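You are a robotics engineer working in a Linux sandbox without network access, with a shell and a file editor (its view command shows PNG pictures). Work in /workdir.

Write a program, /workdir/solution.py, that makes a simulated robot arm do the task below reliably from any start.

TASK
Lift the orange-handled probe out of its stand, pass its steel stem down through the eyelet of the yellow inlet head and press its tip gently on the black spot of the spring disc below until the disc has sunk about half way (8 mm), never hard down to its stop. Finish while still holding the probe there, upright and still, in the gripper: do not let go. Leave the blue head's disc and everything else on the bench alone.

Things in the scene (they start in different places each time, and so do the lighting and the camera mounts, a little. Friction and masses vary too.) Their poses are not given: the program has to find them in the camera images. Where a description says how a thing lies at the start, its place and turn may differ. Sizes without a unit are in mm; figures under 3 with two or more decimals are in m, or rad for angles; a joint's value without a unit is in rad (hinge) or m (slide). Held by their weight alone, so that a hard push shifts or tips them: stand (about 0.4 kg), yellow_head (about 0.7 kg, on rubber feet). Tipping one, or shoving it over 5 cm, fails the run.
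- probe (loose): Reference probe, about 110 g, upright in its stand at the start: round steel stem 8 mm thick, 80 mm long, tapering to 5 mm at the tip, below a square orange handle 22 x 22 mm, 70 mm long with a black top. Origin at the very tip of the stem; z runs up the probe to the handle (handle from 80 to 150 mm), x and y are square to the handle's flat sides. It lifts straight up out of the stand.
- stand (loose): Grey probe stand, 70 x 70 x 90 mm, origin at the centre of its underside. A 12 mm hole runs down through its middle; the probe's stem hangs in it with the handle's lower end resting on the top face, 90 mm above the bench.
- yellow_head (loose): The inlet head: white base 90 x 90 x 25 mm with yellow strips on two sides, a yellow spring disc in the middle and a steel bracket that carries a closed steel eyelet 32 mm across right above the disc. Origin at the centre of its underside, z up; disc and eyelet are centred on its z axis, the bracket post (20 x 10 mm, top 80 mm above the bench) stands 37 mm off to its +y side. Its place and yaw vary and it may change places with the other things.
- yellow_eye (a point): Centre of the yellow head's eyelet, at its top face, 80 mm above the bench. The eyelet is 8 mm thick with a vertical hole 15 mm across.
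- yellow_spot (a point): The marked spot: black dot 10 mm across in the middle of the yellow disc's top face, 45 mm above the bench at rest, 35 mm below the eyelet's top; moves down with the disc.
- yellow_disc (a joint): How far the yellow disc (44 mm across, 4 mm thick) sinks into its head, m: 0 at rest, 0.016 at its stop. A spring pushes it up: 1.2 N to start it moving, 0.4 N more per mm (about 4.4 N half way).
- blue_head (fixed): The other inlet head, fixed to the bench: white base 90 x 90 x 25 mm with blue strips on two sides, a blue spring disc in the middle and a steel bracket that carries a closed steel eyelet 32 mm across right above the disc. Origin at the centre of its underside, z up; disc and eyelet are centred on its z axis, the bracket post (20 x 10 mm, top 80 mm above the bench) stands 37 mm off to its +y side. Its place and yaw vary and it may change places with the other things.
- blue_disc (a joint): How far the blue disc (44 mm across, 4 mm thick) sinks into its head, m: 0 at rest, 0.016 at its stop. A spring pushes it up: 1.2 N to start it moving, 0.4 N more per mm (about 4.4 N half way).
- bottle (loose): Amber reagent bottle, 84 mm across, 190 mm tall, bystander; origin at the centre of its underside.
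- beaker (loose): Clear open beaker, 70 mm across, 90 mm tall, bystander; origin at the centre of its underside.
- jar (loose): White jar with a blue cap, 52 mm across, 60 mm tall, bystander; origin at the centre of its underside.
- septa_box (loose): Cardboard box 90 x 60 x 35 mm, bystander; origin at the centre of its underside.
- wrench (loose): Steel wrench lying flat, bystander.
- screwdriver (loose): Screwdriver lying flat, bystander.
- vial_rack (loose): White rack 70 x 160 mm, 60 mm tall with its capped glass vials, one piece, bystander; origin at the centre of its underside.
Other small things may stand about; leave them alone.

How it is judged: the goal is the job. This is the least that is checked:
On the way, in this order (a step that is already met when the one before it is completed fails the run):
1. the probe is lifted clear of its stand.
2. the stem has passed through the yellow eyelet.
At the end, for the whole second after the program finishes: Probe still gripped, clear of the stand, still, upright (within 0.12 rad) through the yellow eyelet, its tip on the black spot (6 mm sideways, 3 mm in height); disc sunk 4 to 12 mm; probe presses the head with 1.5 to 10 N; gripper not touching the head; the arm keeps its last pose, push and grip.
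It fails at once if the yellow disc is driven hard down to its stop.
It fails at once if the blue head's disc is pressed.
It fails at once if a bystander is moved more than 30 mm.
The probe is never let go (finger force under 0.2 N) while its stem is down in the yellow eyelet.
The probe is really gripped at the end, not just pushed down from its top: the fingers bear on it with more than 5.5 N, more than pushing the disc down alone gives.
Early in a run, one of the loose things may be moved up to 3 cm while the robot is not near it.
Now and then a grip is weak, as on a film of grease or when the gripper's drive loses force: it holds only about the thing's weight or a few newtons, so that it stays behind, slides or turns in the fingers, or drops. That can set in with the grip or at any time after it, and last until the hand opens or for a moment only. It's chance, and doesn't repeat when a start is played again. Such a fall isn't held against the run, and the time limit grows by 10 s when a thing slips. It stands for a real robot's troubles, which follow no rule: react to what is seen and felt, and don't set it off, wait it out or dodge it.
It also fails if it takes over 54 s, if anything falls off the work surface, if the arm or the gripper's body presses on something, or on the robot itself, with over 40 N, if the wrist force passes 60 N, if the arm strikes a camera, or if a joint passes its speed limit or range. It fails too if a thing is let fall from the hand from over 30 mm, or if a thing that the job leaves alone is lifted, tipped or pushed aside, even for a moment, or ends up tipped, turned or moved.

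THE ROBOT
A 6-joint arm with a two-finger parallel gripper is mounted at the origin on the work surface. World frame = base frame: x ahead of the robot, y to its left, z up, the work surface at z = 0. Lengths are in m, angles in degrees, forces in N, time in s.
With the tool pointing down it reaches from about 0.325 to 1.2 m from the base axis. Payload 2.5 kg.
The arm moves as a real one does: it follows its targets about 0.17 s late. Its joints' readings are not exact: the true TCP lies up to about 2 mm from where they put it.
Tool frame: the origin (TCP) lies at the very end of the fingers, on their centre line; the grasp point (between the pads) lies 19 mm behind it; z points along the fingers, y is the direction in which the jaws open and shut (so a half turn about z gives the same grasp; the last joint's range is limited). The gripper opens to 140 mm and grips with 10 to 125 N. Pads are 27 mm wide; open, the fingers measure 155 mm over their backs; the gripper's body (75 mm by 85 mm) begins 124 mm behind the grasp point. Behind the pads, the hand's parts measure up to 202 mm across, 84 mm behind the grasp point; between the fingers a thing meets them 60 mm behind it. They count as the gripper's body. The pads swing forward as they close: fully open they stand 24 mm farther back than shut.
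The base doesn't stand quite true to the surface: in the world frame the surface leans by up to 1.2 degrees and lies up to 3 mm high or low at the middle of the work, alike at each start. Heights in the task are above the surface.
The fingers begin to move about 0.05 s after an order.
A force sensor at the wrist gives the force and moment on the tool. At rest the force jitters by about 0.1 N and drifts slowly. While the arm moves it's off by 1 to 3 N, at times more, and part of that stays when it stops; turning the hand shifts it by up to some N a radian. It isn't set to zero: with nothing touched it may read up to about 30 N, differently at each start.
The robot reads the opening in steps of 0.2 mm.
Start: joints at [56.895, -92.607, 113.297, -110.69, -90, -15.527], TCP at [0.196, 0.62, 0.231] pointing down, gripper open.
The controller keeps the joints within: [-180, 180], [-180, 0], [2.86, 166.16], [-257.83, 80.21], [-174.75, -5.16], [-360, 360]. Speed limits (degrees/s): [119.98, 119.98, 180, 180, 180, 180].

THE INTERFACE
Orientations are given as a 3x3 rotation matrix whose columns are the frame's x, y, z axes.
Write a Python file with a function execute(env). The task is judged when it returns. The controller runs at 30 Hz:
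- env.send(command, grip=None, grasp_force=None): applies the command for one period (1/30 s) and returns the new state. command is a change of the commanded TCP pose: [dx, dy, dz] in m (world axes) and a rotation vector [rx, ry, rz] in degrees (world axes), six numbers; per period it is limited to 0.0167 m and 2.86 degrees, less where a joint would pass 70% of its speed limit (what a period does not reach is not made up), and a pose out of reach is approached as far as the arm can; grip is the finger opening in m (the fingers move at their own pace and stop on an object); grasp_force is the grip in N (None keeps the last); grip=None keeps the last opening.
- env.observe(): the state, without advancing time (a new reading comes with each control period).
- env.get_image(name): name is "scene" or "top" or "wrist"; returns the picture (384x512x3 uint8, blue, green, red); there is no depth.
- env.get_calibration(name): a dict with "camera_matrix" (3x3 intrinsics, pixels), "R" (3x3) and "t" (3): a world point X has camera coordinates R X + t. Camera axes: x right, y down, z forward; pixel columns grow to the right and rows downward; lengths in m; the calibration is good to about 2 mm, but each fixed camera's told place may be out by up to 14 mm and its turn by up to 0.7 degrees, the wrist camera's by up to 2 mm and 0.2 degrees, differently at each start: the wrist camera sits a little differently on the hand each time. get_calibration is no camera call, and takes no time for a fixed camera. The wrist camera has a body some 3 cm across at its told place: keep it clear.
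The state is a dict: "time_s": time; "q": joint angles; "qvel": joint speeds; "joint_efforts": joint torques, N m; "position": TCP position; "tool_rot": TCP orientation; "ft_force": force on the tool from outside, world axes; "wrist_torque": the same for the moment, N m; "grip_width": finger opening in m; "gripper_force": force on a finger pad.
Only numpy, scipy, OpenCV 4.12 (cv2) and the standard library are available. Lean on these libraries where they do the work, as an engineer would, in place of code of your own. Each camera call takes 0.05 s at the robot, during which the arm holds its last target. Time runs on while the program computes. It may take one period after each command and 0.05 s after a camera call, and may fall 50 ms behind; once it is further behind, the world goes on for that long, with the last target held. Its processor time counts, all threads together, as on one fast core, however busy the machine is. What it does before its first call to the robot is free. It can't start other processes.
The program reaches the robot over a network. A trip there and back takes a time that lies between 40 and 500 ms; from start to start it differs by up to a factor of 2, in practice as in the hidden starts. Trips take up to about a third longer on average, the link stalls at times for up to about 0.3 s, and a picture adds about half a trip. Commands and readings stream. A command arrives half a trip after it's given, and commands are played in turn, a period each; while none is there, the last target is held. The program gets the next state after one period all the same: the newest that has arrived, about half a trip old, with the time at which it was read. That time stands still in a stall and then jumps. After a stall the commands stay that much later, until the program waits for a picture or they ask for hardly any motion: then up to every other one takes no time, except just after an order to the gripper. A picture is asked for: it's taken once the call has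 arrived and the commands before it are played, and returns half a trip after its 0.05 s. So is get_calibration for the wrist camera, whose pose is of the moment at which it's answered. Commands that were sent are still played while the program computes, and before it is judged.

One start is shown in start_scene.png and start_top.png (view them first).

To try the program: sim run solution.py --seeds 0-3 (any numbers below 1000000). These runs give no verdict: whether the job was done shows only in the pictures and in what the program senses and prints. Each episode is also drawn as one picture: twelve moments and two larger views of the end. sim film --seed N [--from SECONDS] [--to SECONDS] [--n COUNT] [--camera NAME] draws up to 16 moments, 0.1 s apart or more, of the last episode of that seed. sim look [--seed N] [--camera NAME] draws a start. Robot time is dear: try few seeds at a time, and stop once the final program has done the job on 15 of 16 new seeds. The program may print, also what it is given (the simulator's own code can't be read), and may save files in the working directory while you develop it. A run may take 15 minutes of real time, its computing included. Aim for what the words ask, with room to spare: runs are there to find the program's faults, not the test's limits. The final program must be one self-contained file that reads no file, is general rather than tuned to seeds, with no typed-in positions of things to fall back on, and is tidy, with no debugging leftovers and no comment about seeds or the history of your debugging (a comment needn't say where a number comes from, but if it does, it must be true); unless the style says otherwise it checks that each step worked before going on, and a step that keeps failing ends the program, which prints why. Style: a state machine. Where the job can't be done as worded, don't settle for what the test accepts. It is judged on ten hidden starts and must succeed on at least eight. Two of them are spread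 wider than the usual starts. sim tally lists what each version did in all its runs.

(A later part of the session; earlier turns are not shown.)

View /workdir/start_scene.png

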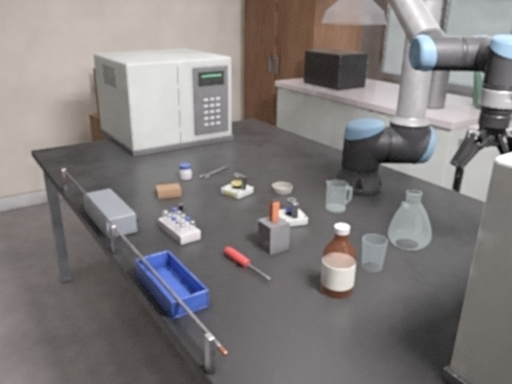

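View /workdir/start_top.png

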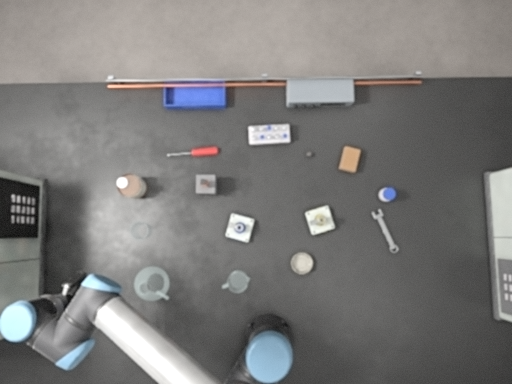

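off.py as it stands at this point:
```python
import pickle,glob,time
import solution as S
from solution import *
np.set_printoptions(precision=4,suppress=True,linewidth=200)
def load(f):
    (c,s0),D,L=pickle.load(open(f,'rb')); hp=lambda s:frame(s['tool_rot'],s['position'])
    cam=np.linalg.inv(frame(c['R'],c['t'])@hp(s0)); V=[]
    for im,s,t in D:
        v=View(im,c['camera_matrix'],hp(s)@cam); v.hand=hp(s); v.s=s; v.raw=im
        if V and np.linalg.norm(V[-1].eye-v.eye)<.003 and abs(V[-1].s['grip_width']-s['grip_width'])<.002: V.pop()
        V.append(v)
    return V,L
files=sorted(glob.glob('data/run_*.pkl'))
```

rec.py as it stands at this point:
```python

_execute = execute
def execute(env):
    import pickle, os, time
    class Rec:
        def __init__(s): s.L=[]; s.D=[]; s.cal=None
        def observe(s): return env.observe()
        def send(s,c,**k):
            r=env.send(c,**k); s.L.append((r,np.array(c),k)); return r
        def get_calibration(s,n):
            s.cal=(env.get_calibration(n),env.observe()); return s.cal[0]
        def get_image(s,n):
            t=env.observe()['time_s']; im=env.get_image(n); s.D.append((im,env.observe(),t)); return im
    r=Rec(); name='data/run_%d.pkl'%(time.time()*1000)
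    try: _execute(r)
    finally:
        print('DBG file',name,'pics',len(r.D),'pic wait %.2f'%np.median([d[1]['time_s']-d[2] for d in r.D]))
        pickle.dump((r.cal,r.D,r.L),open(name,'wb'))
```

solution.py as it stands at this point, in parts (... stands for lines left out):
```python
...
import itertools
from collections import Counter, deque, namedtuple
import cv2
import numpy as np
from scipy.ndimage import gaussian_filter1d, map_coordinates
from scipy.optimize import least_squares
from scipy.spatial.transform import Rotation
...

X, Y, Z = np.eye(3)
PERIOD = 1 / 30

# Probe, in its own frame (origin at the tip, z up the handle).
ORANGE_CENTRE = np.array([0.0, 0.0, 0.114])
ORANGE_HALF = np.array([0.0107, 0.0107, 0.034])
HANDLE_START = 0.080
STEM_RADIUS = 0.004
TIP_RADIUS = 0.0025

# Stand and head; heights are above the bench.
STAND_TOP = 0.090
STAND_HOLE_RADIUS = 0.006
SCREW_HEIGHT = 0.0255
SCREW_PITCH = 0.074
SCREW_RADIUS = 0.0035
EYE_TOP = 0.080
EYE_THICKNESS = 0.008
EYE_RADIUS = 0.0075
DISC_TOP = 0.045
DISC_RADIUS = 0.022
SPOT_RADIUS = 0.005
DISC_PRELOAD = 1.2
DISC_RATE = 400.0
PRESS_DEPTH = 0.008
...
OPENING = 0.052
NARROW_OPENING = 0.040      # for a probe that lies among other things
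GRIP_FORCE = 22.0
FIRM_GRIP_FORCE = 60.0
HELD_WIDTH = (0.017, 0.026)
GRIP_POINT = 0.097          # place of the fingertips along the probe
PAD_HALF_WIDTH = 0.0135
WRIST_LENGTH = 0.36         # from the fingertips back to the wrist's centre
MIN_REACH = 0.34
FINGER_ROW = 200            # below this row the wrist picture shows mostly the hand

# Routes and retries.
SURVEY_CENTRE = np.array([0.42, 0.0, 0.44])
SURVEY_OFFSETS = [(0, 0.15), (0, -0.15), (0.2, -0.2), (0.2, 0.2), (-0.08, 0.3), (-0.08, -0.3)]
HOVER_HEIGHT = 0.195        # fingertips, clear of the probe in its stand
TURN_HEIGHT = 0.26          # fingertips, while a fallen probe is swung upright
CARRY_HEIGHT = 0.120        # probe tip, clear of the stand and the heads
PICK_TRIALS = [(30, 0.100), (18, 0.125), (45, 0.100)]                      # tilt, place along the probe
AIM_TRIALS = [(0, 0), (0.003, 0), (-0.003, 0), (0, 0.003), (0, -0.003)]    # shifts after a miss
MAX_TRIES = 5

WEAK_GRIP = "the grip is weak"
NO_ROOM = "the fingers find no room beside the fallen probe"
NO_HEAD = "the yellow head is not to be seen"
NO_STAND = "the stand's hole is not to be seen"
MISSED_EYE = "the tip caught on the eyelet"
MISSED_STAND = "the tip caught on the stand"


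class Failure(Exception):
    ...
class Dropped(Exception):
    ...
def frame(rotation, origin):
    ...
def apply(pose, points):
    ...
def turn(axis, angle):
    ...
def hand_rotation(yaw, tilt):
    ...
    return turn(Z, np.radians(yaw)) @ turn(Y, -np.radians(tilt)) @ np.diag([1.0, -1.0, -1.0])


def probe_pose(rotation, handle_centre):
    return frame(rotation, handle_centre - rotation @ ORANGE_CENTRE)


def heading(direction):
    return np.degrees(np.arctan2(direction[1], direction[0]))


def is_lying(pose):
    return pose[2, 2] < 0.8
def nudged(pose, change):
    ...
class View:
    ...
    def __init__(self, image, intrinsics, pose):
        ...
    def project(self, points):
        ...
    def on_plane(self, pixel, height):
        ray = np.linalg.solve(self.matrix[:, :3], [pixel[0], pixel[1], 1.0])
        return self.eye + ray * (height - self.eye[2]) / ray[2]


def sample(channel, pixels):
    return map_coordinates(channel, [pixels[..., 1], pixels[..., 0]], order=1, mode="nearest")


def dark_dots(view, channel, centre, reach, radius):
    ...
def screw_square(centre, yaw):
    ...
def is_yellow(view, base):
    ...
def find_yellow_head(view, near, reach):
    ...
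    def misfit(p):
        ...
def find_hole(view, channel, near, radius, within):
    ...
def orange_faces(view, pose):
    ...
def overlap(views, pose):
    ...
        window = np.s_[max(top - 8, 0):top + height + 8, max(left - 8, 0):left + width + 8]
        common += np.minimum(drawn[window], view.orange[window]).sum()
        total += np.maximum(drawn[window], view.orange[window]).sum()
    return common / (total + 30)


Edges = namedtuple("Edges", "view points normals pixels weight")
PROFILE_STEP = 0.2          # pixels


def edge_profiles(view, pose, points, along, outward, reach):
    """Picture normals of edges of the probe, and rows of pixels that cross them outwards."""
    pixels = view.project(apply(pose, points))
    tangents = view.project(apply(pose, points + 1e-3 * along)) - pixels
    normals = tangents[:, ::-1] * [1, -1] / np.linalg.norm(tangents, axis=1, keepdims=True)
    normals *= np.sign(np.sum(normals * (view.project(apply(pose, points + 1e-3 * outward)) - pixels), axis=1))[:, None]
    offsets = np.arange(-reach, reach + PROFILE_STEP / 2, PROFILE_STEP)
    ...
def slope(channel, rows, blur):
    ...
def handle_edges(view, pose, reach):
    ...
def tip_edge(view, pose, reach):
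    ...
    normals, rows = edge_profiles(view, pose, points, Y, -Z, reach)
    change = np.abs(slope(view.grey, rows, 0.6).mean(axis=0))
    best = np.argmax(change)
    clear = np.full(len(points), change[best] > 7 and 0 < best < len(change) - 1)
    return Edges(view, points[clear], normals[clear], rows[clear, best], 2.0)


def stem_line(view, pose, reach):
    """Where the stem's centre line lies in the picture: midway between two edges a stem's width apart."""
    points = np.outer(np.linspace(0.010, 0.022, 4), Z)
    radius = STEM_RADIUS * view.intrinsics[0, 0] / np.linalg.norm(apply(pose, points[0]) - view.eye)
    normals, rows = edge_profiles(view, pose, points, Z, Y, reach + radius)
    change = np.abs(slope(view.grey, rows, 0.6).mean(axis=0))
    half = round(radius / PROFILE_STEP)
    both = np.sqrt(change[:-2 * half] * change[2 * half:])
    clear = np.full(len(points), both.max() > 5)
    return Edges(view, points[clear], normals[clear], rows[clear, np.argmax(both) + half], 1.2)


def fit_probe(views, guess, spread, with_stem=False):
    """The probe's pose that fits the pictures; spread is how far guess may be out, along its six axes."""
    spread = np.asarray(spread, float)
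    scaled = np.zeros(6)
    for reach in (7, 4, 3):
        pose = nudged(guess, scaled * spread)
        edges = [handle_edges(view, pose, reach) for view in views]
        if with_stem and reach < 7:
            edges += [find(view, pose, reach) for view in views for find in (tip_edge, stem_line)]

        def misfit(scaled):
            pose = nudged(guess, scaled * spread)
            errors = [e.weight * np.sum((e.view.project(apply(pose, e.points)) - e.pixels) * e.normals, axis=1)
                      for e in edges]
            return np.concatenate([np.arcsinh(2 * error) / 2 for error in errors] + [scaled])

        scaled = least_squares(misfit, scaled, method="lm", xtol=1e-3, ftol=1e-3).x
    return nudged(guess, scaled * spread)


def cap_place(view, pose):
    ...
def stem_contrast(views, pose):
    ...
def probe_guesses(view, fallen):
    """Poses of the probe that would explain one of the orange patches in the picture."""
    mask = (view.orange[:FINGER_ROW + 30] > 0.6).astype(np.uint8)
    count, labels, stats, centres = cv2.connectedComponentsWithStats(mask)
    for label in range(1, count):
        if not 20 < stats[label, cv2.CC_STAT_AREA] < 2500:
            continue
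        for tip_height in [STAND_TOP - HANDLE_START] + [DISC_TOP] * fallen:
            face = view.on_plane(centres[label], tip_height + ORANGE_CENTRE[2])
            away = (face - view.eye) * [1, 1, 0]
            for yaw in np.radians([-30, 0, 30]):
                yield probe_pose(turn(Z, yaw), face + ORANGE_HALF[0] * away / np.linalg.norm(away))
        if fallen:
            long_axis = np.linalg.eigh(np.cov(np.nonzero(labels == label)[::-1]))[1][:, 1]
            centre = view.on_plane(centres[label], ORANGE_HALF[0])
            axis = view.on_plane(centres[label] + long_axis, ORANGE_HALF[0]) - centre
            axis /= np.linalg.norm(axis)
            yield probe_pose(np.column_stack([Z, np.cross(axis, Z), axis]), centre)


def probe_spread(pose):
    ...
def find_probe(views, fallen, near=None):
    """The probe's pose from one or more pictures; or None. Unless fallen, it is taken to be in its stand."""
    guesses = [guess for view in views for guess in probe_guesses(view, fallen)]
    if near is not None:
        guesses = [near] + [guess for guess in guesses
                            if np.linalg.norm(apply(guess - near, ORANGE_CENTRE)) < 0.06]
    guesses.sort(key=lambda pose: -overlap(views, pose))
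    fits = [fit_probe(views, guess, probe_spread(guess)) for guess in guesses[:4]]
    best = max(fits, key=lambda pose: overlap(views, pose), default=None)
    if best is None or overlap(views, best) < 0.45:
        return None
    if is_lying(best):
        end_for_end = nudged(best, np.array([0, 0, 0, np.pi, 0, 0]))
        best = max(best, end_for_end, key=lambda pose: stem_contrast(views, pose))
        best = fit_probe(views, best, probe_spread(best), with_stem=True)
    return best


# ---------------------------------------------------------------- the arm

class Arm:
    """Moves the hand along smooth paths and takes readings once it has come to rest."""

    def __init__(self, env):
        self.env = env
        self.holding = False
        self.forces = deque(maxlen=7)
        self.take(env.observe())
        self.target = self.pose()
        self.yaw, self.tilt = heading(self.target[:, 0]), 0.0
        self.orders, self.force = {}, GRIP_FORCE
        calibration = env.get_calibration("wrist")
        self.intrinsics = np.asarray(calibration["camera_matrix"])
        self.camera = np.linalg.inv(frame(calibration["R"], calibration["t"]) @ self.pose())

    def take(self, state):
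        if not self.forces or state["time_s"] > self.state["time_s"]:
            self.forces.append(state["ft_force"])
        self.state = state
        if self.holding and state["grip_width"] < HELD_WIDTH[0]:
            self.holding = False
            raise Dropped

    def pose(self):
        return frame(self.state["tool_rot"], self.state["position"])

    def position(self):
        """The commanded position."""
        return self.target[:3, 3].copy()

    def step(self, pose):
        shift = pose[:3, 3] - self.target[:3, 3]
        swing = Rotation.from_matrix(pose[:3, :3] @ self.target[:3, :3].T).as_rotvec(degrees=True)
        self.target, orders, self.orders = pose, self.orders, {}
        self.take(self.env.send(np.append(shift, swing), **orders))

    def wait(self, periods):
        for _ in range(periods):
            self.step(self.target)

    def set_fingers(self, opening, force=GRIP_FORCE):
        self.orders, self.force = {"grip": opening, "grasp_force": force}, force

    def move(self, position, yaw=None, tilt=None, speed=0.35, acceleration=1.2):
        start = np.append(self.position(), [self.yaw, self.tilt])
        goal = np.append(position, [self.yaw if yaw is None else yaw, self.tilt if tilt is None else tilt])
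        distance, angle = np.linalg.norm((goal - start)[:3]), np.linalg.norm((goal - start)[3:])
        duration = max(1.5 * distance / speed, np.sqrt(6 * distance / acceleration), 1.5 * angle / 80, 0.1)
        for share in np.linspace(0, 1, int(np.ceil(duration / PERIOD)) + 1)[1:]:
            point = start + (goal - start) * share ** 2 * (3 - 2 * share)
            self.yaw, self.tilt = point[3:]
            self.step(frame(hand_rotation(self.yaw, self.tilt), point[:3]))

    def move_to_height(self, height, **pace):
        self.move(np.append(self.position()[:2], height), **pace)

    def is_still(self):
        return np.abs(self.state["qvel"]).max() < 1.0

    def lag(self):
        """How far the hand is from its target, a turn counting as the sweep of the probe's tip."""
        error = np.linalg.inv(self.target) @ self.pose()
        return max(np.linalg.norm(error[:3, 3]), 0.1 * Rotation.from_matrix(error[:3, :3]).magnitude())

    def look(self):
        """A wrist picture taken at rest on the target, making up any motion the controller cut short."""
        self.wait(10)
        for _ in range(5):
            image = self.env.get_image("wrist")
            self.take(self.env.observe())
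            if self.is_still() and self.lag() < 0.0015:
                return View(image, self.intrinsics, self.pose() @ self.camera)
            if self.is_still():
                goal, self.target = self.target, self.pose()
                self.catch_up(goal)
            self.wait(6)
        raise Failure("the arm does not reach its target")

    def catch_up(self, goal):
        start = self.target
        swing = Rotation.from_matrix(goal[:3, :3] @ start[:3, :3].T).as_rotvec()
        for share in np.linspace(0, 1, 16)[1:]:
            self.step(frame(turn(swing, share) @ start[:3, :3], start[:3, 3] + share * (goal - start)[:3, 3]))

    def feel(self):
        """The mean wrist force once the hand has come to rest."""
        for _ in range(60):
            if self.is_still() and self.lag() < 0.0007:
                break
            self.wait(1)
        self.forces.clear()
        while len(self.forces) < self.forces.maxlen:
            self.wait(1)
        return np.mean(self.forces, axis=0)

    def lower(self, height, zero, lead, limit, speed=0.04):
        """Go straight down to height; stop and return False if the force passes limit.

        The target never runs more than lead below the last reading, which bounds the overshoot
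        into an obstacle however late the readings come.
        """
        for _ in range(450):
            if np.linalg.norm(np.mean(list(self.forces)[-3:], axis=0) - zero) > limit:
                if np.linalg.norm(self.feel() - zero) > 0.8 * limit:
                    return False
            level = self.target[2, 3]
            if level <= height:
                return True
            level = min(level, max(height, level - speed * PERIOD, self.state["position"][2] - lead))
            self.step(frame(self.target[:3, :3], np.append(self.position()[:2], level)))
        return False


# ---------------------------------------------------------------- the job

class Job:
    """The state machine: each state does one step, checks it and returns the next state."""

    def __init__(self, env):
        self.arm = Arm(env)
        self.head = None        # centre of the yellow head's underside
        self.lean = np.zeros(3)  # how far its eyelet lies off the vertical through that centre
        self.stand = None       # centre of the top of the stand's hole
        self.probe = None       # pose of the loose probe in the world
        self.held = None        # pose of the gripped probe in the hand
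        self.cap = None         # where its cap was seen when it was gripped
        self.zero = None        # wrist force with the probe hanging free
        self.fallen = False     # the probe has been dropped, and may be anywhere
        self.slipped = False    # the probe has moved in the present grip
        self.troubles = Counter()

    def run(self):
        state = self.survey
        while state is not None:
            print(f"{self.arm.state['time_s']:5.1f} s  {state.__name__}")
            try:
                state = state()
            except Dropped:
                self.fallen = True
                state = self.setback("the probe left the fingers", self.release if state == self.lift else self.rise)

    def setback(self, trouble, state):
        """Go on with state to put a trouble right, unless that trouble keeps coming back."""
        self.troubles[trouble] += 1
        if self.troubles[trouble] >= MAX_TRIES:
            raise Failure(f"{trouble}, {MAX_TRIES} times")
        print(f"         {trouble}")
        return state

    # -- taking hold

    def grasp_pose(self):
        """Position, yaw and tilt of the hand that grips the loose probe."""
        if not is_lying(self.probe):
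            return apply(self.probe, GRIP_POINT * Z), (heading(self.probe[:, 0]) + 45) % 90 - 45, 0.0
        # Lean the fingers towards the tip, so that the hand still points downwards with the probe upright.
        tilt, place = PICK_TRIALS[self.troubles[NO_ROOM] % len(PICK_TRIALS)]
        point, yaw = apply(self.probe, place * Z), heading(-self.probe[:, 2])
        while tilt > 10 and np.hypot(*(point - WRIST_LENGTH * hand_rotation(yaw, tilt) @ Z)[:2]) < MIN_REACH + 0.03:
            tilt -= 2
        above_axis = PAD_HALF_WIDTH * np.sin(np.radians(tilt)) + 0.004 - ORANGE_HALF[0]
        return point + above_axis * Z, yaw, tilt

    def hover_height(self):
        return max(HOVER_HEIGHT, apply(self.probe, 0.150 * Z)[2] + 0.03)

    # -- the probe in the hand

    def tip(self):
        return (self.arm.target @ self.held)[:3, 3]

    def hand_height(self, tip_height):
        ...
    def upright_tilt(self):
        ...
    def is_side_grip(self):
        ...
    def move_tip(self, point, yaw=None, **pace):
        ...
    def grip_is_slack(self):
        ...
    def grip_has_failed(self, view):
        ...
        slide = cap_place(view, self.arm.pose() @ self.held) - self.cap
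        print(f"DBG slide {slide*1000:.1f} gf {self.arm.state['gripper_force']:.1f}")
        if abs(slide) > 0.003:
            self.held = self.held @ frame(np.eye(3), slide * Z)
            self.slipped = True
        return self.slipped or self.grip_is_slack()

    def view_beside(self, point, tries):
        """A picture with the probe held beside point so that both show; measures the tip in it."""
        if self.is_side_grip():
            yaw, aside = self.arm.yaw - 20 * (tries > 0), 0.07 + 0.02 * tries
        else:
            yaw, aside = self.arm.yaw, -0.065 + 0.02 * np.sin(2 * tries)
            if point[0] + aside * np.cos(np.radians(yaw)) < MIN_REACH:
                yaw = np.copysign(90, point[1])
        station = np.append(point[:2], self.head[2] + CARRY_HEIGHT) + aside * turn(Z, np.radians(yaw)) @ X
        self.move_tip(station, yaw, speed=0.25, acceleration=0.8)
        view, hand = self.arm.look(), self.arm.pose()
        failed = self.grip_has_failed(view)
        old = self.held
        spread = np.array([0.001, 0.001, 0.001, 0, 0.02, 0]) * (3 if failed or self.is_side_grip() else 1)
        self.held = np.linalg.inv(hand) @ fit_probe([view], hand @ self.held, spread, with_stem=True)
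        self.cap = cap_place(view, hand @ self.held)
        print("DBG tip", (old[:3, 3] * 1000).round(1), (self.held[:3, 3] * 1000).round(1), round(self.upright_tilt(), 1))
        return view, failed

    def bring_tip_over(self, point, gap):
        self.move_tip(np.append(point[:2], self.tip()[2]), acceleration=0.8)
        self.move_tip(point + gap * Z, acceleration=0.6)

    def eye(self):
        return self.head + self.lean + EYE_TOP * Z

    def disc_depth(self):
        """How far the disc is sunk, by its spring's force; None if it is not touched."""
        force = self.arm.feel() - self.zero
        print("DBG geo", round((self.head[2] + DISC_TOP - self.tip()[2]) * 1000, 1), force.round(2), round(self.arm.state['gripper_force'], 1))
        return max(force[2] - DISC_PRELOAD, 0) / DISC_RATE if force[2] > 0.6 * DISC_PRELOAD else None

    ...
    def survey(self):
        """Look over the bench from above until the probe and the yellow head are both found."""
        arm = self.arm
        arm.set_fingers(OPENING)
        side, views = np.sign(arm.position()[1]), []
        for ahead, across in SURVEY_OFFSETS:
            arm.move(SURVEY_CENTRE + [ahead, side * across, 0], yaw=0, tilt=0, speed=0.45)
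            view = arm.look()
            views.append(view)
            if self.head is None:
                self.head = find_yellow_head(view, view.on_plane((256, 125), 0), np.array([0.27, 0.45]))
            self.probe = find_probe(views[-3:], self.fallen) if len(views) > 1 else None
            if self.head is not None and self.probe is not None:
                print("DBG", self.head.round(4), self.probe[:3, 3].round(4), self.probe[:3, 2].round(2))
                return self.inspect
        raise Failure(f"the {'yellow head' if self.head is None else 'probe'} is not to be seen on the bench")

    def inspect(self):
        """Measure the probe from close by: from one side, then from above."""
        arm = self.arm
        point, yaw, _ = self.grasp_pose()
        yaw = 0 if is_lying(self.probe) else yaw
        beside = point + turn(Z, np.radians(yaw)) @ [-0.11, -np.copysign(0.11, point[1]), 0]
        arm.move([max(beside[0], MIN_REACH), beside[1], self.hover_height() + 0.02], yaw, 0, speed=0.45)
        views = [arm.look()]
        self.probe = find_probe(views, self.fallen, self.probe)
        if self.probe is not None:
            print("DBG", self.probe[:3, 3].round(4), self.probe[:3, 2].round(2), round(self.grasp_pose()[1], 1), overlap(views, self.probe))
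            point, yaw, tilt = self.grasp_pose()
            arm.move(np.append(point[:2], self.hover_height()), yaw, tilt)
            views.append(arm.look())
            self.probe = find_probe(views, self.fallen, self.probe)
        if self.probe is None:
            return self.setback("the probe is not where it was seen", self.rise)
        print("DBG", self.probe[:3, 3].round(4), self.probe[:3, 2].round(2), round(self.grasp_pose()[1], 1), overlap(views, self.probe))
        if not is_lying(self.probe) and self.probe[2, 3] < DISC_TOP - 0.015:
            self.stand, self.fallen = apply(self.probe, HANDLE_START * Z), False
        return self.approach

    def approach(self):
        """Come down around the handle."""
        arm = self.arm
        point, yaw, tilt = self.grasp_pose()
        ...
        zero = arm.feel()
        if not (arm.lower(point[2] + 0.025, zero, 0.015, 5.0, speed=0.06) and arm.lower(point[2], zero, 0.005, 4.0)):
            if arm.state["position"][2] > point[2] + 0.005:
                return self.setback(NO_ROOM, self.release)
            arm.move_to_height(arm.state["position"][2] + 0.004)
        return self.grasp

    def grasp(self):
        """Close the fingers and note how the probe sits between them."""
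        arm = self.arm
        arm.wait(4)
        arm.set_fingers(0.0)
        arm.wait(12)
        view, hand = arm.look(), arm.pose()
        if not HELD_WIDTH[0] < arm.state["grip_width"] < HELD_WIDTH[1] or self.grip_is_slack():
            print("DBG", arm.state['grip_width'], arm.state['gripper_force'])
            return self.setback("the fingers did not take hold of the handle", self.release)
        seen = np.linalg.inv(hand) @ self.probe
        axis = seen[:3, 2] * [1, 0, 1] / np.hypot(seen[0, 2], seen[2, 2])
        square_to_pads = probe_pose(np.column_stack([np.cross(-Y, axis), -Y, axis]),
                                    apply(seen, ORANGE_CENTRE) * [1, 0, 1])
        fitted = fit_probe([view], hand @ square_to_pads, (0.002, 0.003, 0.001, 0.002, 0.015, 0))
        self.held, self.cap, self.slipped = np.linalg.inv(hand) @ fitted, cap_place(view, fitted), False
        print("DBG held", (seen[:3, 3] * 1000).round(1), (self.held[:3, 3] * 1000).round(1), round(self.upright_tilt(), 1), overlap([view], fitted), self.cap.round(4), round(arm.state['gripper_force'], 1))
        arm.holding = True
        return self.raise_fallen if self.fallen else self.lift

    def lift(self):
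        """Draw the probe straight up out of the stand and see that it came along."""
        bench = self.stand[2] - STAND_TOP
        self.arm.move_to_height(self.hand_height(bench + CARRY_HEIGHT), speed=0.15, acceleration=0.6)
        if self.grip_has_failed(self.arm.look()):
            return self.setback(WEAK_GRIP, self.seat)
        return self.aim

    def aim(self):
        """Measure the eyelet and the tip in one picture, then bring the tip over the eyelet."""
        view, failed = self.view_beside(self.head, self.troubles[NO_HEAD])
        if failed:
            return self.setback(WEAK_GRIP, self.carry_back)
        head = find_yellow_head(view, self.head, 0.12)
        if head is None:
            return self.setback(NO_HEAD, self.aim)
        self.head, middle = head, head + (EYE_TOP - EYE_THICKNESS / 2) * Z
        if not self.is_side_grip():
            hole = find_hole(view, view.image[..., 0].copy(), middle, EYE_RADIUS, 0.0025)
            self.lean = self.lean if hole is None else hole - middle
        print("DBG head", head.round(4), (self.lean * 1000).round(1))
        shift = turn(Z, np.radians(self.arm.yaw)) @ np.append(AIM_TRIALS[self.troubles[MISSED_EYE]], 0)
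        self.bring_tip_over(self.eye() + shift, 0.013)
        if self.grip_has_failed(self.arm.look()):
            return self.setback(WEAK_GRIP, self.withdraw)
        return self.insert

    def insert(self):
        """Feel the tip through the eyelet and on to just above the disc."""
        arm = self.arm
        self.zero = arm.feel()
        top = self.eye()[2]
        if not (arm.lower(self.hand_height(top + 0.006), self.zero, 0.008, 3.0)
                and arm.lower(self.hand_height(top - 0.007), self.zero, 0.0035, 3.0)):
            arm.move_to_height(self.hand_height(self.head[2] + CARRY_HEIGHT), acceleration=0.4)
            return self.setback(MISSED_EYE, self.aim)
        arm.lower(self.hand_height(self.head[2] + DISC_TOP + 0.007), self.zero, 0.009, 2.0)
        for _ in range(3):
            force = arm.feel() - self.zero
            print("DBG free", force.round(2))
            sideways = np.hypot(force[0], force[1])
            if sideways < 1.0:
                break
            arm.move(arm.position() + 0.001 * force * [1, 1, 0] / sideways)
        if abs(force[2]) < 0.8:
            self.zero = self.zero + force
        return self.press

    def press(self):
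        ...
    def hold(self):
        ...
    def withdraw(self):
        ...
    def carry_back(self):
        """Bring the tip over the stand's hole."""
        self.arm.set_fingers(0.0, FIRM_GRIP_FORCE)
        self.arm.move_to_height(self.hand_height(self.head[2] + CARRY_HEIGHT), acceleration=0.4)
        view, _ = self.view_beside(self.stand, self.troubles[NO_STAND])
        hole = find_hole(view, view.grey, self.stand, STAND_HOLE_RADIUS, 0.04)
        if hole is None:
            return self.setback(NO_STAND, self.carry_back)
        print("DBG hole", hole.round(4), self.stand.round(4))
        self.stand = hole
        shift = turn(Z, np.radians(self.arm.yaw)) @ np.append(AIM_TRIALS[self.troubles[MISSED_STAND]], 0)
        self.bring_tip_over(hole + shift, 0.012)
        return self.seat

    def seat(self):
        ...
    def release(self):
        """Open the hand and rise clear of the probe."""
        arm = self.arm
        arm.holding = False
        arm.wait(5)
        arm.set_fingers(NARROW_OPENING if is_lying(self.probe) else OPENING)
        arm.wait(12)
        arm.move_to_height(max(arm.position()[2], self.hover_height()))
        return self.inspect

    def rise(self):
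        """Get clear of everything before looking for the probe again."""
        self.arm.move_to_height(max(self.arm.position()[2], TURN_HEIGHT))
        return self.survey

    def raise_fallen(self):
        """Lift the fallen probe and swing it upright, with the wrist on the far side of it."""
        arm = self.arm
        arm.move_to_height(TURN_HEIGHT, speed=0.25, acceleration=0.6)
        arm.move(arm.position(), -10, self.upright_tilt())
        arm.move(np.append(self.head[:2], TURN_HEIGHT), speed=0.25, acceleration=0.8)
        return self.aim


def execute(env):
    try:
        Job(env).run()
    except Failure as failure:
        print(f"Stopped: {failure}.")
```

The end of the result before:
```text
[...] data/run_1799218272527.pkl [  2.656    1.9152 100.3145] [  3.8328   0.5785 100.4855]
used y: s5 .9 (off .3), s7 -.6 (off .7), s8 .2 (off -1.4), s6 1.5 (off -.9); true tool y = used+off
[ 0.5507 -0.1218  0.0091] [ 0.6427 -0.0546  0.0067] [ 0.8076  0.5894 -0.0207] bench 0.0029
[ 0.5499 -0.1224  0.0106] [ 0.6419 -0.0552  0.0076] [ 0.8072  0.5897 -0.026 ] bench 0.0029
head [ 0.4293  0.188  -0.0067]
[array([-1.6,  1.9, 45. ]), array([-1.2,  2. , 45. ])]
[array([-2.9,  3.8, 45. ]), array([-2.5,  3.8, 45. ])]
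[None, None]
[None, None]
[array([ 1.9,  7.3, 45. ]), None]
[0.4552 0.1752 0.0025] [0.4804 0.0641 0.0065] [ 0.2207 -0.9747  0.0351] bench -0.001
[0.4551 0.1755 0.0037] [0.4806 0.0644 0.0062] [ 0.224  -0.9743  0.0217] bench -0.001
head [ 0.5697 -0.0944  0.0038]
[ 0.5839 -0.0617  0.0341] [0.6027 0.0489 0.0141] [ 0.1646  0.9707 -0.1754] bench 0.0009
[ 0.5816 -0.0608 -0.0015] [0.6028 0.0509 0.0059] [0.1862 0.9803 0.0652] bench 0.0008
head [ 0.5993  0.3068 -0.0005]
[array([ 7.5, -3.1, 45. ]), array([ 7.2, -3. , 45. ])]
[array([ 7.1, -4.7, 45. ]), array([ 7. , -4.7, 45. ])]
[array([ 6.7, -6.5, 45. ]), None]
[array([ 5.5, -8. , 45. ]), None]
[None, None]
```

```bash
cd /workdir; python3 - <<'E'
s=open('solution.py').read()
def rep(a,b):
    global s
    assert s.count(a)==1,a
    s=s.replace(a,b)
def between(a,b,new):
    global s
    i=s.index(a); j=s.index(b,i); s=s[:i]+new+s[j:]
rep("        if with_stem and reach < 7:\n","        if with_stem:\n")
rep("def fit_probe(views, guess, spread, with_stem=False):","def fit_probe(views, guess, spread, with_stem=False, reaches=(7, 4, 3)):")
rep("for reach in (7, 4, 3):","for reach in reaches:")
between("    if is_lying(best):\n        end_for_end","# ---------------------------------------------------------------- the arm",'''    if is_lying(best):
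        end_for_end = nudged(best, np.array([0, 0, 0, np.pi, 0, 0]))
        return max(best, end_for_end, key=lambda pose: stem_contrast(views, pose))
    return best


def fit_lying_probe(views, pose, bench):
    """Refine a probe whose handle rests on the bench at the given height; its stem may be propped up."""
    level = lying_pose(pose[:3, 2], np.append(apply(pose, ORANGE_CENTRE)[:2], bench + ORANGE_HALF[0]))
    level = fit_probe(views, level, (0, 0.01, 0.01, 0.1, 0, 0))
    return fit_probe(views, level, (0.0005, 0.003, 0.003, 0.05, 0.04, 0), with_stem=True, reaches=(6, 4, 3))


def has_room(views, pose, place):
    """Whether nothing white, such as a head's base, is where the fingers come down beside a lying probe."""
    footprint = [(0.012, side * out, place + along)
                 for side in (-1, 1) for out in (0.019, 0.025, 0.031) for along in (-0.012, 0, 0.012, 0.024)]
    return np.min([sample(view.grey, view.project(apply(pose, footprint))) for view in views], axis=0).max() < 205


''')
rep("""            axis /= np.linalg.norm(axis)
            yield probe_pose(np.column_stack([Z, np.cross(axis, Z), axis]), centre)
""","""            yield lying_pose(axis, centre)
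""")
rep("def heading(",'''def lying_pose(direction, handle_centre):
    axis = direction * [1, 1, 0] / np.hypot(direction[0], direction[1])
    return probe_pose(np.column_stack([Z, np.cross(axis, Z), axis]), handle_centre)


def heading(''')
rep("PICK_TRIALS = [(30, 0.100), (18, 0.125), (45, 0.100)]                      # tilt, place along the probe\nAIM_TRIALS = [(0, 0), (0.003, 0), (-0.003, 0), (0, 0.003), (0, -0.003)]    # shifts after a miss\n",
"PICK_TILT = 35              # lean of the hand that picks up a fallen probe\nPICK_PLACES = (0.100, 0.115, 0.130, 0.088)\nAIM_TRIALS = (0, 0.005, -0.005, 0.009, -0.009)      # shifts along the line of sight after a miss\n")
rep('NO_ROOM = "the fingers find no room beside the fallen probe"\n','')
rep("MIN_REACH = 0.34\n","""MIN_REACH = 0.34
# How far the gripped probe may be from where it is expected: little along the line of sight.
TOP_GRIP_SPREAD = np.array([0.002, 0.002, 0.001, 0.008, 0.02, 0])
SIDE_GRIP_SPREAD = np.array([0.0003, 0.002, 0.003, 0.02, 0.002, 0])
""")
between("    def grasp_pose(self):","    # -- the probe in the hand",'''    def grasp_yaw(self):
        if is_lying(self.probe):
            return heading(-self.probe[:, 2])
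        return (heading(self.probe[:, 0]) + 45) % 90 - 45

    def hover_height(self):
        return max(HOVER_HEIGHT, apply(self.probe, PROBE_LENGTH * Z)[2] + 0.03)

    def bench_height(self, point):
        """Height of the bench near point, between its heights at the stand and at the head."""
        run = self.head - (self.stand - STAND_TOP * Z)
        share = (self.head - point)[:2] @ run[:2] / (run[:2] @ run[:2])
        return self.head[2] - np.clip(share, 0, 1) * run[2]

    # -- the head

    def eye(self):
        return self.head + self.lean + EYE_TOP * Z

    def camera_over(self, point, yaw, back=CAMERA_OFFSET):
        """Yaw and offset of the upright hand that bring the camera over point without coming too near the base."""
        if point[0] - back * np.cos(np.radians(yaw)) < MIN_REACH:
            yaw = np.copysign(90, point[1])
        return yaw, -back * turn(Z, np.radians(yaw)) @ X

    def measure_head_from_above(self, view):
        head = find_yellow_head(view, self.head, 0.12)
        if head is not None:
            middle = head + (EYE_TOP - EYE_THICKNESS / 2) * Z
            hole = find_hole(view, view.image[..., 0].copy(), middle, EYE_RADIUS, 0.0025)
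            self.head, self.lean = head, self.lean if hole is None else hole - middle
        return head is not None

    def measure_head_from_side(self, view):
        """Correct the head's place across the line of sight, by the black spot."""
        expected = self.head + 0.4 * self.lean + DISC_TOP * Z
        spot = find_hole(view, view.image[..., 2].copy(), expected, SPOT_RADIUS, 0.012)
        if spot is not None:
            self.head = self.head + view.across_sight(spot, spot - expected)
        return spot is not None

''')
rep("HANDLE_START = 0.080\n","HANDLE_START = 0.080\nPROBE_LENGTH = 0.150\n")
rep("MIN_REACH = 0.34\n","MIN_REACH = 0.34\nCAMERA_OFFSET = 0.065       # from the fingers' centre line\n")
rep("""        return self.eye + ray * (height - self.eye[2]) / ray[2]
""",'''        return self.eye + ray * (height - self.eye[2]) / ray[2]

    def across_sight(self, point, shift):
        """The part of a shift of point that this picture can show."""
        ray = (point - self.eye) / np.linalg.norm(point - self.eye)
        return shift - ray * (ray @ shift)
''')
between("    def view_beside(","    def disc_depth(",'''    def held_spread(self):
        return SIDE_GRIP_SPREAD if self.is_side_grip() else TOP_GRIP_SPREAD

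    def view_beside(self, point, tries):
        """A picture with the probe held beside point so that both show; measures the tip in it."""
        if self.is_side_grip():
            yaw = SIDE_YAWS[tries]
            aside = turn(Z, np.radians(yaw)) @ [0.045, -0.035, 0]
        else:
            yaw, aside = self.camera_over(point, self.arm.yaw, CAMERA_OFFSET + 0.02 * np.sin(2 * tries))
        self.move_tip(np.append(point[:2], self.head[2] + CARRY_HEIGHT) + aside, yaw, speed=0.25, acceleration=0.8)
        view, hand = self.arm.look(), self.arm.pose()
        failed = self.grip_has_failed(view)
        old = self.held
        spread = self.held_spread() * (3 if self.slipped else 0.7)
        fitted = fit_probe([view], hand @ self.held, spread, True, (7, 4, 3) if self.slipped else (4, 3))
        self.held, self.cap = np.linalg.inv(hand) @ fitted, cap_place(view, fitted)
        print("DBG tip", (old[:3, 3] * 1000).round(1), (self.held[:3, 3] * 1000).round(1), round(self.upright_tilt(), 1))
        return view, failed

    def bring_tip_over(self, hole, tries):
        target = hole + AIM_TRIALS[tries] * turn(Z, np.radians(self.arm.yaw)) @ X
        self.move_tip(np.append(target[:2], self.tip()[2]), acceleration=0.8)
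        self.move_tip(target + 0.013 * Z, acceleration=0.6)

''')
rep("AIM_TRIALS = (","SIDE_YAWS = (-10, -40, 15, -55, -25)                # for a hand that holds the probe from the side\nAIM_TRIALS = (")
rep("""                return self.inspect
        raise""","""                return self.check_head if is_lying(self.probe) else self.inspect
        raise""")
between("    def inspect(self):","    def grasp(self):",'''    def inspect(self):
        """Measure the standing probe from close by: from one side, then from above."""
        arm, views = self.arm, []
        for ahead, inwards, up in ((-0.11, 0.11, 0.02), (0, 0, 0)):
            centre, yaw = apply(self.probe, ORANGE_CENTRE), self.grasp_yaw()
            station = centre + turn(Z, np.radians(yaw)) @ [ahead, -np.copysign(inwards, centre[1]), 0]
            arm.move([max(station[0], min(MIN_REACH, centre[0])), station[1], self.hover_height() + up], yaw, 0, 0.45)
            views.append(arm.look())
            self.probe = find_probe(views, self.fallen, self.probe)
            if self.probe is None or is_lying(self.probe):
                self.fallen = self.stand is not None
                return self.setback(NO_PROBE, self.rise)
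            print("DBG", self.probe[:3, 3].round(4), self.probe[:3, 2].round(2), round(self.grasp_yaw(), 1), overlap(views, self.probe))
        if self.probe[2, 3] < DISC_TOP - 0.015:
            self.stand, self.fallen = apply(self.probe, HANDLE_START * Z), False
        point = apply(self.probe, GRIP_POINT * Z)
        arm.move(np.append(point[:2], arm.position()[2]), self.grasp_yaw())
        arm.move(point, speed=0.15)
        return self.grasp

''')
rep('NO_HEAD = ','NO_PROBE = "the probe is not where it was seen"\nNO_HEAD = ')
rep("""        fitted = fit_probe([view], hand @ square_to_pads, (0.002, 0.003, 0.001, 0.002, 0.015, 0))
""","""        fitted = fit_probe([view], hand @ self.held, self.held_spread(), with_stem=self.is_side_grip())
""")
rep("""        square_to_pads = probe_pose(np.column_stack([np.cross(-Y, axis), -Y, axis]),
                                    apply(seen, ORANGE_CENTRE) * [1, 0, 1])
""","""        square_to_pads = np.column_stack([np.cross(-Y, axis), -Y, axis])
        self.held = probe_pose(square_to_pads, apply(seen, ORANGE_CENTRE) * [1, 0, 1])
""")
between("        head = find_yellow_head(view, self.head, 0.12)\n        if head is None:\n            return self.setback(NO_HEAD, self.aim)","        if self.grip_has_failed(self.arm.look()):\n            return self.setback(WEAK_GRIP, self.withdraw)",
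'''        measure = self.measure_head_from_side if self.is_side_grip() else self.measure_head_from_above
        if not measure(view):
            return self.setback(NO_HEAD, self.aim)
        print("DBG head", self.head.round(4), (self.lean * 1000).round(1))
        self.bring_tip_over(self.eye(), self.troubles[MISSED_EYE])
''')
rep("""        self.stand = hole
        shift = turn(Z, np.radians(self.arm.yaw)) @ np.append(AIM_TRIALS[self.troubles[MISSED_STAND]], 0)
        self.bring_tip_over(hole + shift, 0.012)
""","""        self.stand = hole
        self.bring_tip_over(hole, self.troubles[MISSED_STAND])
""")
rep("""        return self.inspect

    def rise""","""        return self.pick_fallen if is_lying(self.probe) else self.inspect

    def rise""")
between("    def raise_fallen(self):","def execute",'''    def check_head(self):
        """Measure the head from above while the hand is free: a side grip gives no such view."""
        back = CAMERA_OFFSET + 0.02 * np.sin(2 * self.troubles[NO_HEAD])
        yaw, aside = self.camera_over(self.head, 0, back)
        self.arm.move(np.append(self.head[:2], HOVER_HEIGHT + 0.02) + aside, yaw, speed=0.45)
        if not self.measure_head_from_above(self.arm.look()):
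            return self.setback(NO_HEAD, self.check_head)
        print("DBG head", self.head.round(4), (self.lean * 1000).round(1))
        return self.pick_fallen

    def pick_fallen(self):
        """Measure the lying probe from both sides and come down around its handle."""
        arm, views = self.arm, []
        centre, yaw = apply(self.probe, ORANGE_CENTRE), self.grasp_yaw()
        stations = [centre + turn(Z, np.radians(yaw)) @ [-0.035, across, 0] for across in (-0.1, 0.1)]
        for station in sorted(stations, key=lambda station: np.linalg.norm(station - arm.position())):
            arm.move([max(station[0], MIN_REACH), station[1], HOVER_HEIGHT + 0.025], yaw, 0, speed=0.45)
            views.append(arm.look())
        probe = find_probe(views, True, self.probe)
        if probe is None or not is_lying(probe):
            return self.setback(NO_PROBE, self.rise)
        bench = self.bench_height(centre)
        self.probe = fit_lying_probe(views, probe, bench)
        print("DBG", probe[:3, 3].round(4), self.probe[:3, 3].round(4), self.probe[:3, 2].round(3), bench.round(4), overlap(views, self.probe))
        place = next((place for place in PICK_PLACES if has_room(views, self.probe, place)), None)
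        if place is None:
            raise Failure("there is no room for the fingers beside the fallen probe")

        # The fingers lean towards the tip, so that the hand still slopes down once the probe is upright.
        point, tilt = apply(self.probe, place * Z), PICK_TILT
        yaw += (self.grasp_yaw() - yaw + 180) % 360 - 180
        while tilt > 10 and np.hypot(*(point - WRIST_LENGTH * hand_rotation(yaw, tilt) @ Z)[:2]) < MIN_REACH + 0.03:
            tilt -= 2
        arm.set_fingers(NARROW_OPENING)
        arm.move(np.append(point[:2], arm.position()[2] - 0.02), yaw, tilt)
        arm.move_to_height(bench + 0.11)
        lowest = bench + PAD_HALF_WIDTH * np.sin(np.radians(tilt)) + 0.006
        if not arm.lower(lowest, arm.feel(), 0.012, 4.0, speed=0.05):
            return self.setback("the hand met something above the fallen probe", self.release)
        return self.grasp

    def raise_fallen(self):
        """Lift the fallen probe and swing it upright over the head, with the wrist away from the base."""
        arm = self.arm
        arm.move_to_height(TURN_HEIGHT, speed=0.25, acceleration=0.6)
        yaw = SIDE_YAWS[0] if self.is_side_grip() else arm.yaw
        arm.move(np.append(self.head[:2], TURN_HEIGHT), yaw, self.upright_tilt(), speed=0.25, acceleration=0.8)
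        return self.aim


''')
rep("self.hand_height(top - 0.007), self.zero, 0.0035, 3.0)","self.hand_height(top - 0.006), self.zero, 0.0025, 3.0)")
open('solution.py','w').write(s)
E
cat solution.py inj_drop.py rec.py > dev.py; sim run dev.py --seeds 11,13,15 | tee -a log.txt | awk '/^seed/{p=0;print} /peaks/{print} /left the fingers/{p=1} p'
```

```text
seed 11: ran (39.83 s, 0.41 s of it while the program computed)
  peaks (forces smoothed over 0.04 s; joint_speed as a share of its limit): {'wrist_N': 11.18, 'joint_speed': 0.43}
             the probe left the fingers
     12.5 s  rise
     12.9 s  survey
    DBG [ 0.438   0.1627 -0.0029] [ 0.5533 -0.1372  0.0041] [-0.95  0.3   0.04]
     16.5 s  check_head
    DBG head [ 0.4289  0.1887 -0.0046] [-0.   1.6  0. ]
     18.1 s  pick_fallen
    DBG [ 0.5541 -0.1333  0.0135] [ 0.5536 -0.1319  0.0121] [-0.968  0.251 -0.018] -0.0007 0.80463994
     25.4 s  grasp
    DBG held [96.7 -0.3 23.1] [95.9  2.5 23. ] -76.0 0.0 0.146 22.5
     26.4 s  raise_fallen
     29.8 s  aim
    DBG slide 0.4 gf 21.5
    DBG tip [95.9  2.5 23. ] [96.4  2.4 23.1] -76.0
    DBG head [ 0.4292  0.189  -0.0048] [-0.   1.6  0. ]
    DBG slide 0.0 gf 21.5
     32.7 s  insert
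    DBG free [-0.08  0.15 -0.09]
     35.8 s  press
    DBG geo -7.0 [ 0.08 -0.08  0.11] 21.5
    DBG geo 1.0 [ 0.2  -0.41  1.39] 21.5
    DBG geo 8.5 [ 0.6  -0.57  4.36] 21.6
     37.8 s  hold
    DBG geo 8.5 [ 0.42 -0.61  4.52] 21.6
    Done: holding the disc 8.3 mm down.
    DBG file data/run_1799219395448.pkl pics 15 pic wait 0.12
seed 13: ran (52.58 s, 0.62 s of it while the program computed)
  peaks (forces smoothed over 0.04 s; joint_speed as a share of its limit): {'wrist_N': 23.03, 'joint_speed': 0.48}
             the probe left the fingers
     12.8 s  rise
     13.3 s  survey
    DBG [ 0.576  -0.0682  0.0024] [0.4656 0.1757 0.0068] [ 0.1  -0.99 -0.  ]
     16.9 s  check_head
    DBG head [ 0.5687 -0.0956  0.0033] [-0.8  1.1  0. ]
     18.5 s  pick_fallen
    DBG [0.4684 0.1788 0.02  ] [0.4663 0.1775 0.0089] [ 0.102 -0.994  0.027] 0.0013 0.69176894
     27.1 s  grasp
    DBG 0.021755 3.2699404656887054
             the fingers did not take hold of the handle
     28.1 s  release
     29.6 s  pick_fallen
    DBG [0.4714 0.1795 0.0163] [0.4695 0.1784 0.0085] [ 0.104 -0.994  0.029] 0.0012 0.6926734
     36.9 s  grasp
    DBG held [77.9 -0.4 63.1] [76.1  2.6 61.9] -53.3 0.0 0.1472 23.3
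     37.9 s  raise_fallen
     42.1 s  aim
    DBG slide 0.4 gf 22.0
    DBG tip [76.1  2.6 61.9] [76.3  2.5 62.2] -53.3
    DBG head [ 0.57   -0.0963  0.0017] [-0.8  1.1  0. ]
    DBG slide 0.0 gf 22.0
     45.0 s  insert
    DBG free [ 0.05 -0.18  0.03]
     47.9 s  press
    DBG geo -7.0 [-0.04  0.04  0.05] 22.0
    DBG geo 1.0 [-0.02  0.25 -0.2 ] 22.0
    DBG geo 9.0 [0.15 0.02 3.8 ] 22.2
    DBG geo 10.5 [0.18 0.   4.32] 22.2
     50.6 s  hold
    DBG geo 10.5 [0.15 0.04 4.42] 22.2
    Done: holding the disc 8.0 mm down.
    DBG file data/run_1799219395456.pkl pics 19 pic wait 0.13
seed 15: stopped at 54.00 s: out of time (54.0 s, 0.29 s of it while the program computed)
  peaks (forces smoothed over 0.04 s; joint_speed as a share of its limit): {'wrist_N': 39.16, 'joint_speed': 0.43}
             the probe left the fingers
     13.0 s  rise
     13.4 s  survey
    DBG [ 0.5815  0.291  -0.0039] [ 0.5897 -0.0663  0.0082] [-0.05  1.    0.01]
     16.8 s  check_head
    DBG head [ 0.6007  0.3054 -0.0025] [0.  1.2 0. ]
     19.0 s  pick_fallen
    DBG [ 0.5894 -0.0701  0.0218] [ 0.5923 -0.069   0.0074] [-0.086  0.996  0.015] -0.0017 0.6914429
     26.9 s  grasp
    DBG held [78.8  0.4 61.5] [80.3 -3.4 62.4] -54.1 0.0 0.1492 25.3
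     27.9 s  raise_fallen
     31.7 s  aim
    DBG slide -0.4 gf 24.4
    DBG tip [80.3 -3.4 62.4] [80.  -4.  62.1] -54.1
    DBG head [ 0.6022  0.3047 -0.0042] [0.  1.2 0. ]
    DBG slide 0.0 gf 24.4
     34.8 s  insert
    DBG free [ 0.09 -0.07 -0.  ]
     37.8 s  press
    DBG geo -7.0 [-0.01 -0.09  0.05] 24.4
    DBG geo 1.0 [-0.09  0.05 -0.01] 24.4
    DBG geo 9.0 [ 2.09 -0.44  0.77] 24.7
    DBG geo 17.0 [ 2.72 -0.6   1.15] 24.7
             the probe gives way in the fingers: gripping harder
    DBG geo 17.0 [ 2.38 -0.53  0.59] 64.6
             the disc does not follow the hand
     41.3 s  withdraw
    DBG slide -0.4 gf 64.4
     43.4 s  carry_back
    DBG slide 0.0 gf 64.4
    DBG tip [80.  -4.  62.1] [80.1 -3.2 62.1] -54.1
    DBG hole [ 0.6039 -0.2153  0.0891] [ 0.6077 -0.2203  0.0891]
     48.4 s  seat
             the tip caught on the stand
     51.9 s  carry_back
    DBG slide 0.0 gf 64.5
    DBG tip [80.1 -3.2 62.1] [80.1 -3.1 62.1] -54.1
    DBG hole [ 0.6038 -0.2155  0.0891] [ 0.6039 -0.2153  0.0891]
    DBG file data/run_1799219395448.pkl pics 18 pic wait 0.13
seed 11 drawn, picture: /workdir/pics/film_25_11.png
seed 13 drawn, picture: /workdir/pics/film_25_13.png
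seed 15 drawn, picture: /workdir/pics/film_25_15.png
```

```bash
cd /workdir; sed -i "s|name='data/run_%d.pkl'%(time.time()\*1000)|name='data/run_%d_%s.pkl'%(time.time(),os.urandom(2).hex())|" rec.py; cat > t10.py <<'E'
from off import *
V,L=load('data/run_1799219395448.pkl'); print([(i,round(v.s['time_s'],1),round(v.hand[2,3],3)) for i,v in enumerate(V)])
k=[i for i,v in enumerate(V) if v.hand[2,3]>.43][3]+2
vs=V[k:k+2]; p=find_probe(vs,True); q=fit_lying_probe(vs,p,-.0017); I=[]
for v in vs:
    c=v.project(apply(q,[0,0,.07])).astype(int); im=cv2.resize(v.raw[c[1]-64:c[1]+64,c[0]-64:c[0]+64],None,fx=4,fy=4,interpolation=cv2.INTER_CUBIC)
    for u in v.project(apply(q,np.outer(np.arange(0,.15,.02),Z))): cv2.circle(im,tuple(((u-c+64.5)*4).astype(int).tolist()),2,(0,255,0),-1)
    I.append(im)
I.append(cv2.resize(V[k+2].raw[64:320,128:384],None,fx=2,fy=2))
cv2.imwrite('m.png',np.vstack([np.hstack(I),np.hstack([v.raw for v in V[k+3:k+6]])]))
E
python3 t10.py; sim film --seed 15 --from 34 --to 42 --n 6 --camera wrist
```

View /workdir/m.png

```text
[(0, 2.4, np.float64(0.44)), (1, 4.4, np.float64(0.44)), (2, 6.2, np.float64(0.215)), (3, 7.6, np.float64(0.195)), (4, 9.8, np.float64(0.106)), (5, 11.3, np.float64(0.216)), (6, 15.1, np.float64(0.44)), (7, 16.8, np.float64(0.44)), (8, 19.0, np.float64(0.215)), (9, 21.1, np.float64(0.22)), (10, 22.6, np.float64(0.22)), (11, 27.9, np.float64(0.013)), (12, 33.0, np.float64(0.219)), (13, 34.8, np.float64(0.19)), (14, 43.4, np.float64(0.217)), (15, 47.4, np.float64(0.217)), (16, 53.8, np.float64(0.217))]
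picture: /workdir/pics/part_1_15.png
```

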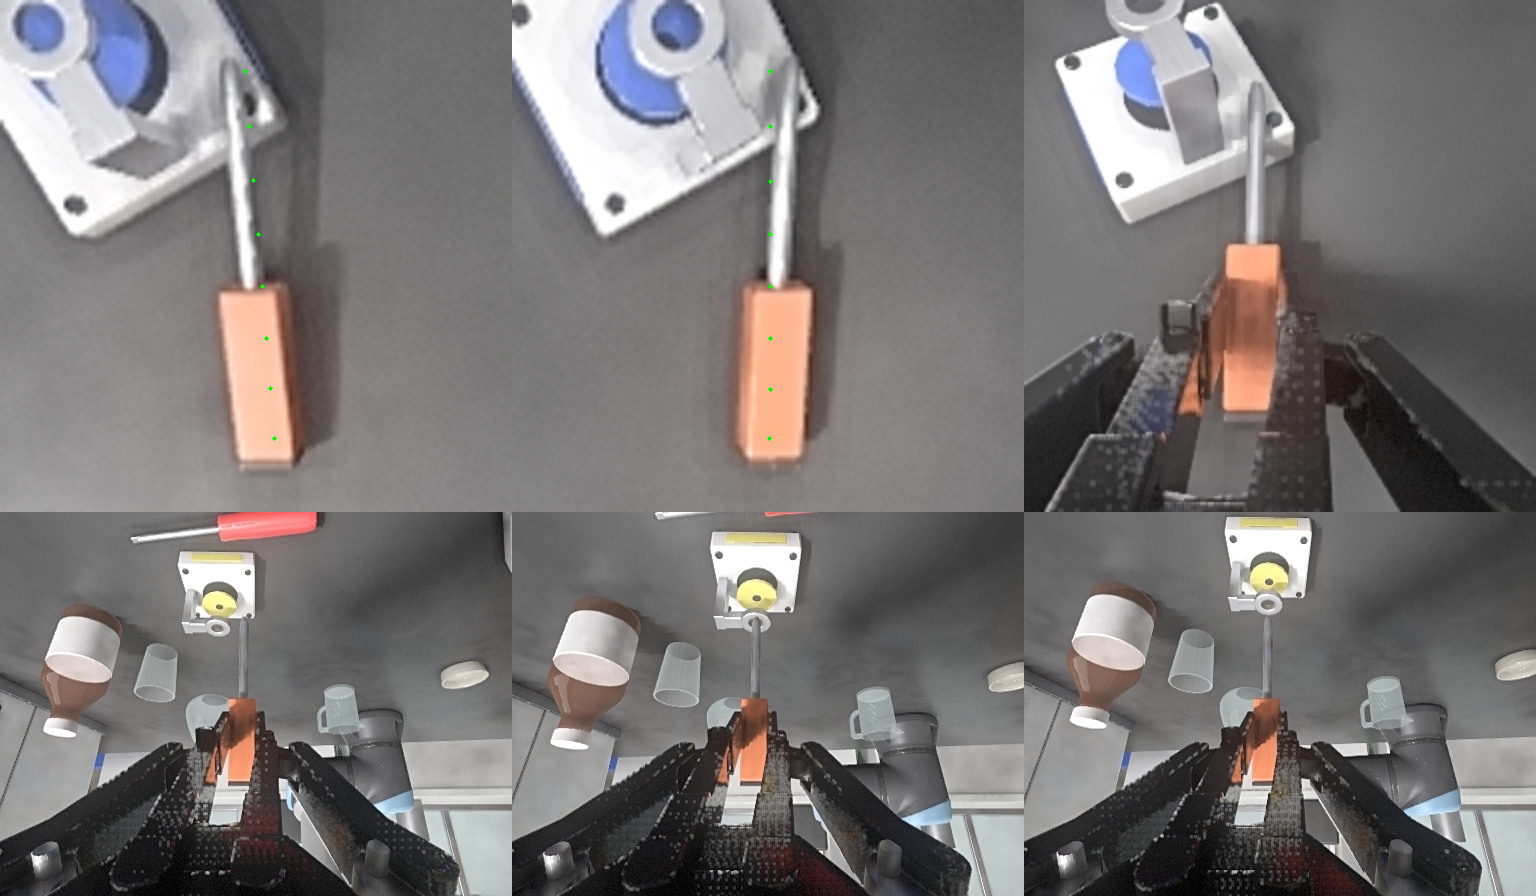

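```bash
cd /workdir; python3 - <<'E'
s=open('solution.py').read()
def rep(a,b):
    global s
    assert s.count(a)==1,a
    s=s.replace(a,b)
rep('''def stem_line(view, pose, reach):
    """Where the stem's centre line lies in the picture: midway between two edges a stem's width apart."""
    points = np.outer(np.linspace(0.010, 0.022, 4), Z)
''','''def stem_line(view, pose, reach, start):
    """Where a piece of the stem's centre line lies in the picture: between two edges a stem's width apart."""
    points = np.outer(start + np.linspace(0, 0.012, 4), Z)
''')
rep('''def fit_probe(views, guess, spread, with_stem=False, reaches=(7, 4, 3)):
    """The probe's pose that fits the pictures; spread is how far guess may be out, along its six axes."""
''','''def fit_probe(views, guess, spread, stem=(), reaches=(7, 4, 3)):
    """The probe's pose that fits the pictures.

    spread is how far guess may be out along and about its three axes; stem lists the pieces
    of the stem that show, if it is to be used besides the handle.
    """
''')
rep("""        if with_stem:
            edges += [find(view, pose, reach) for view in views for find in (tip_edge, stem_line)]""",
"""        edges += [stem_line(view, pose, reach, start) for view in views for start in stem]
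        edges += [tip_edge(view, pose, min(reach, 4)) for view in views if stem]""")
rep("PROFILE_STEP = 0.2          # pixels\n","PROFILE_STEP = 0.2          # pixels\nSTEM_END = (0.010,)\nWHOLE_STEM = (0.010, 0.027, 0.044, 0.061)\n")
rep("""    level = fit_probe(views, level, (0, 0.01, 0.01, 0.1, 0, 0))
    return fit_probe(views, level, (0.0005, 0.003, 0.003, 0.05, 0.04, 0), with_stem=True, reaches=(6, 4, 3))""",
"""    level = fit_probe(views, level, (0, 0.01, 0.01, 0.1, 0, 0))
    return fit_probe(views, level, (0.004, 0.003, 0.003, 0.05, 0.1, 0), WHOLE_STEM, (6, 4, 3, 3))""")
rep("spread, True, (7, 4, 3) if self.slipped else (4, 3))","spread, stem, (7, 4, 3) if self.slipped else (4, 3))")
rep("        spread = self.held_spread() * (3 if self.slipped else 0.7)\n","        spread = self.held_spread() * (3 if self.slipped else 0.7)\n        stem = WHOLE_STEM if self.is_side_grip() else STEM_END\n")
rep("with_stem=self.is_side_grip())","WHOLE_STEM if self.is_side_grip() else ())")
open('solution.py','w').write(s)
E
cat > t11.py <<'E'
from off import *
import sys
for f in sys.argv[1:]:
    V,L=load(f)
    for k in range(len(V)-1):
        if abs(V[k].hand[2,3]-.22)<.0006 and abs(V[k+1].hand[2,3]-.22)<.0006 and V[k].s['grip_width']>.03:
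            vs=V[k:k+2]; p=find_probe(vs,True); c=apply(p,ORANGE_CENTRE); b=np.dot([.0132,-.0144,-.0064],[c[0],c[1],1])
            for db in (0,-.003,.003):
                q=fit_lying_probe(vs,p,b+db); print(f[-12:],'tip above bench',((q[2,3]-b)*1000).round(1),'centre',((apply(q,ORANGE_CENTRE)[2]-b)*1000).round(1),q[:3,2])
E
python3 t11.py data/run_17992193954*.pkl
```

```text
19395448.pkl tip above bench 34.1 centre 16.2 [-0.0729  0.9849 -0.1572]
19395448.pkl tip above bench 34.3 centre 15.8 [-0.0743  0.9839 -0.1626]
19395448.pkl tip above bench 33.3 centre 16.9 [-0.0722  0.987  -0.1436]
19395456.pkl tip above bench 11.0 centre 12.3 [ 0.1004 -0.9949  0.0111]
19395456.pkl tip above bench 10.8 centre 11.8 [ 0.0999 -0.995   0.0089]
19395456.pkl tip above bench 10.3 centre 12.7 [ 0.1017 -0.9946  0.0211]
19395456.pkl tip above bench 9.0 centre 11.7 [ 0.105  -0.9942  0.0243]
19395456.pkl tip above bench 9.2 centre 11.2 [ 0.1045 -0.9944  0.0171]
19395456.pkl tip above bench 9.2 centre 11.8 [ 0.1051 -0.9942  0.0223]
```

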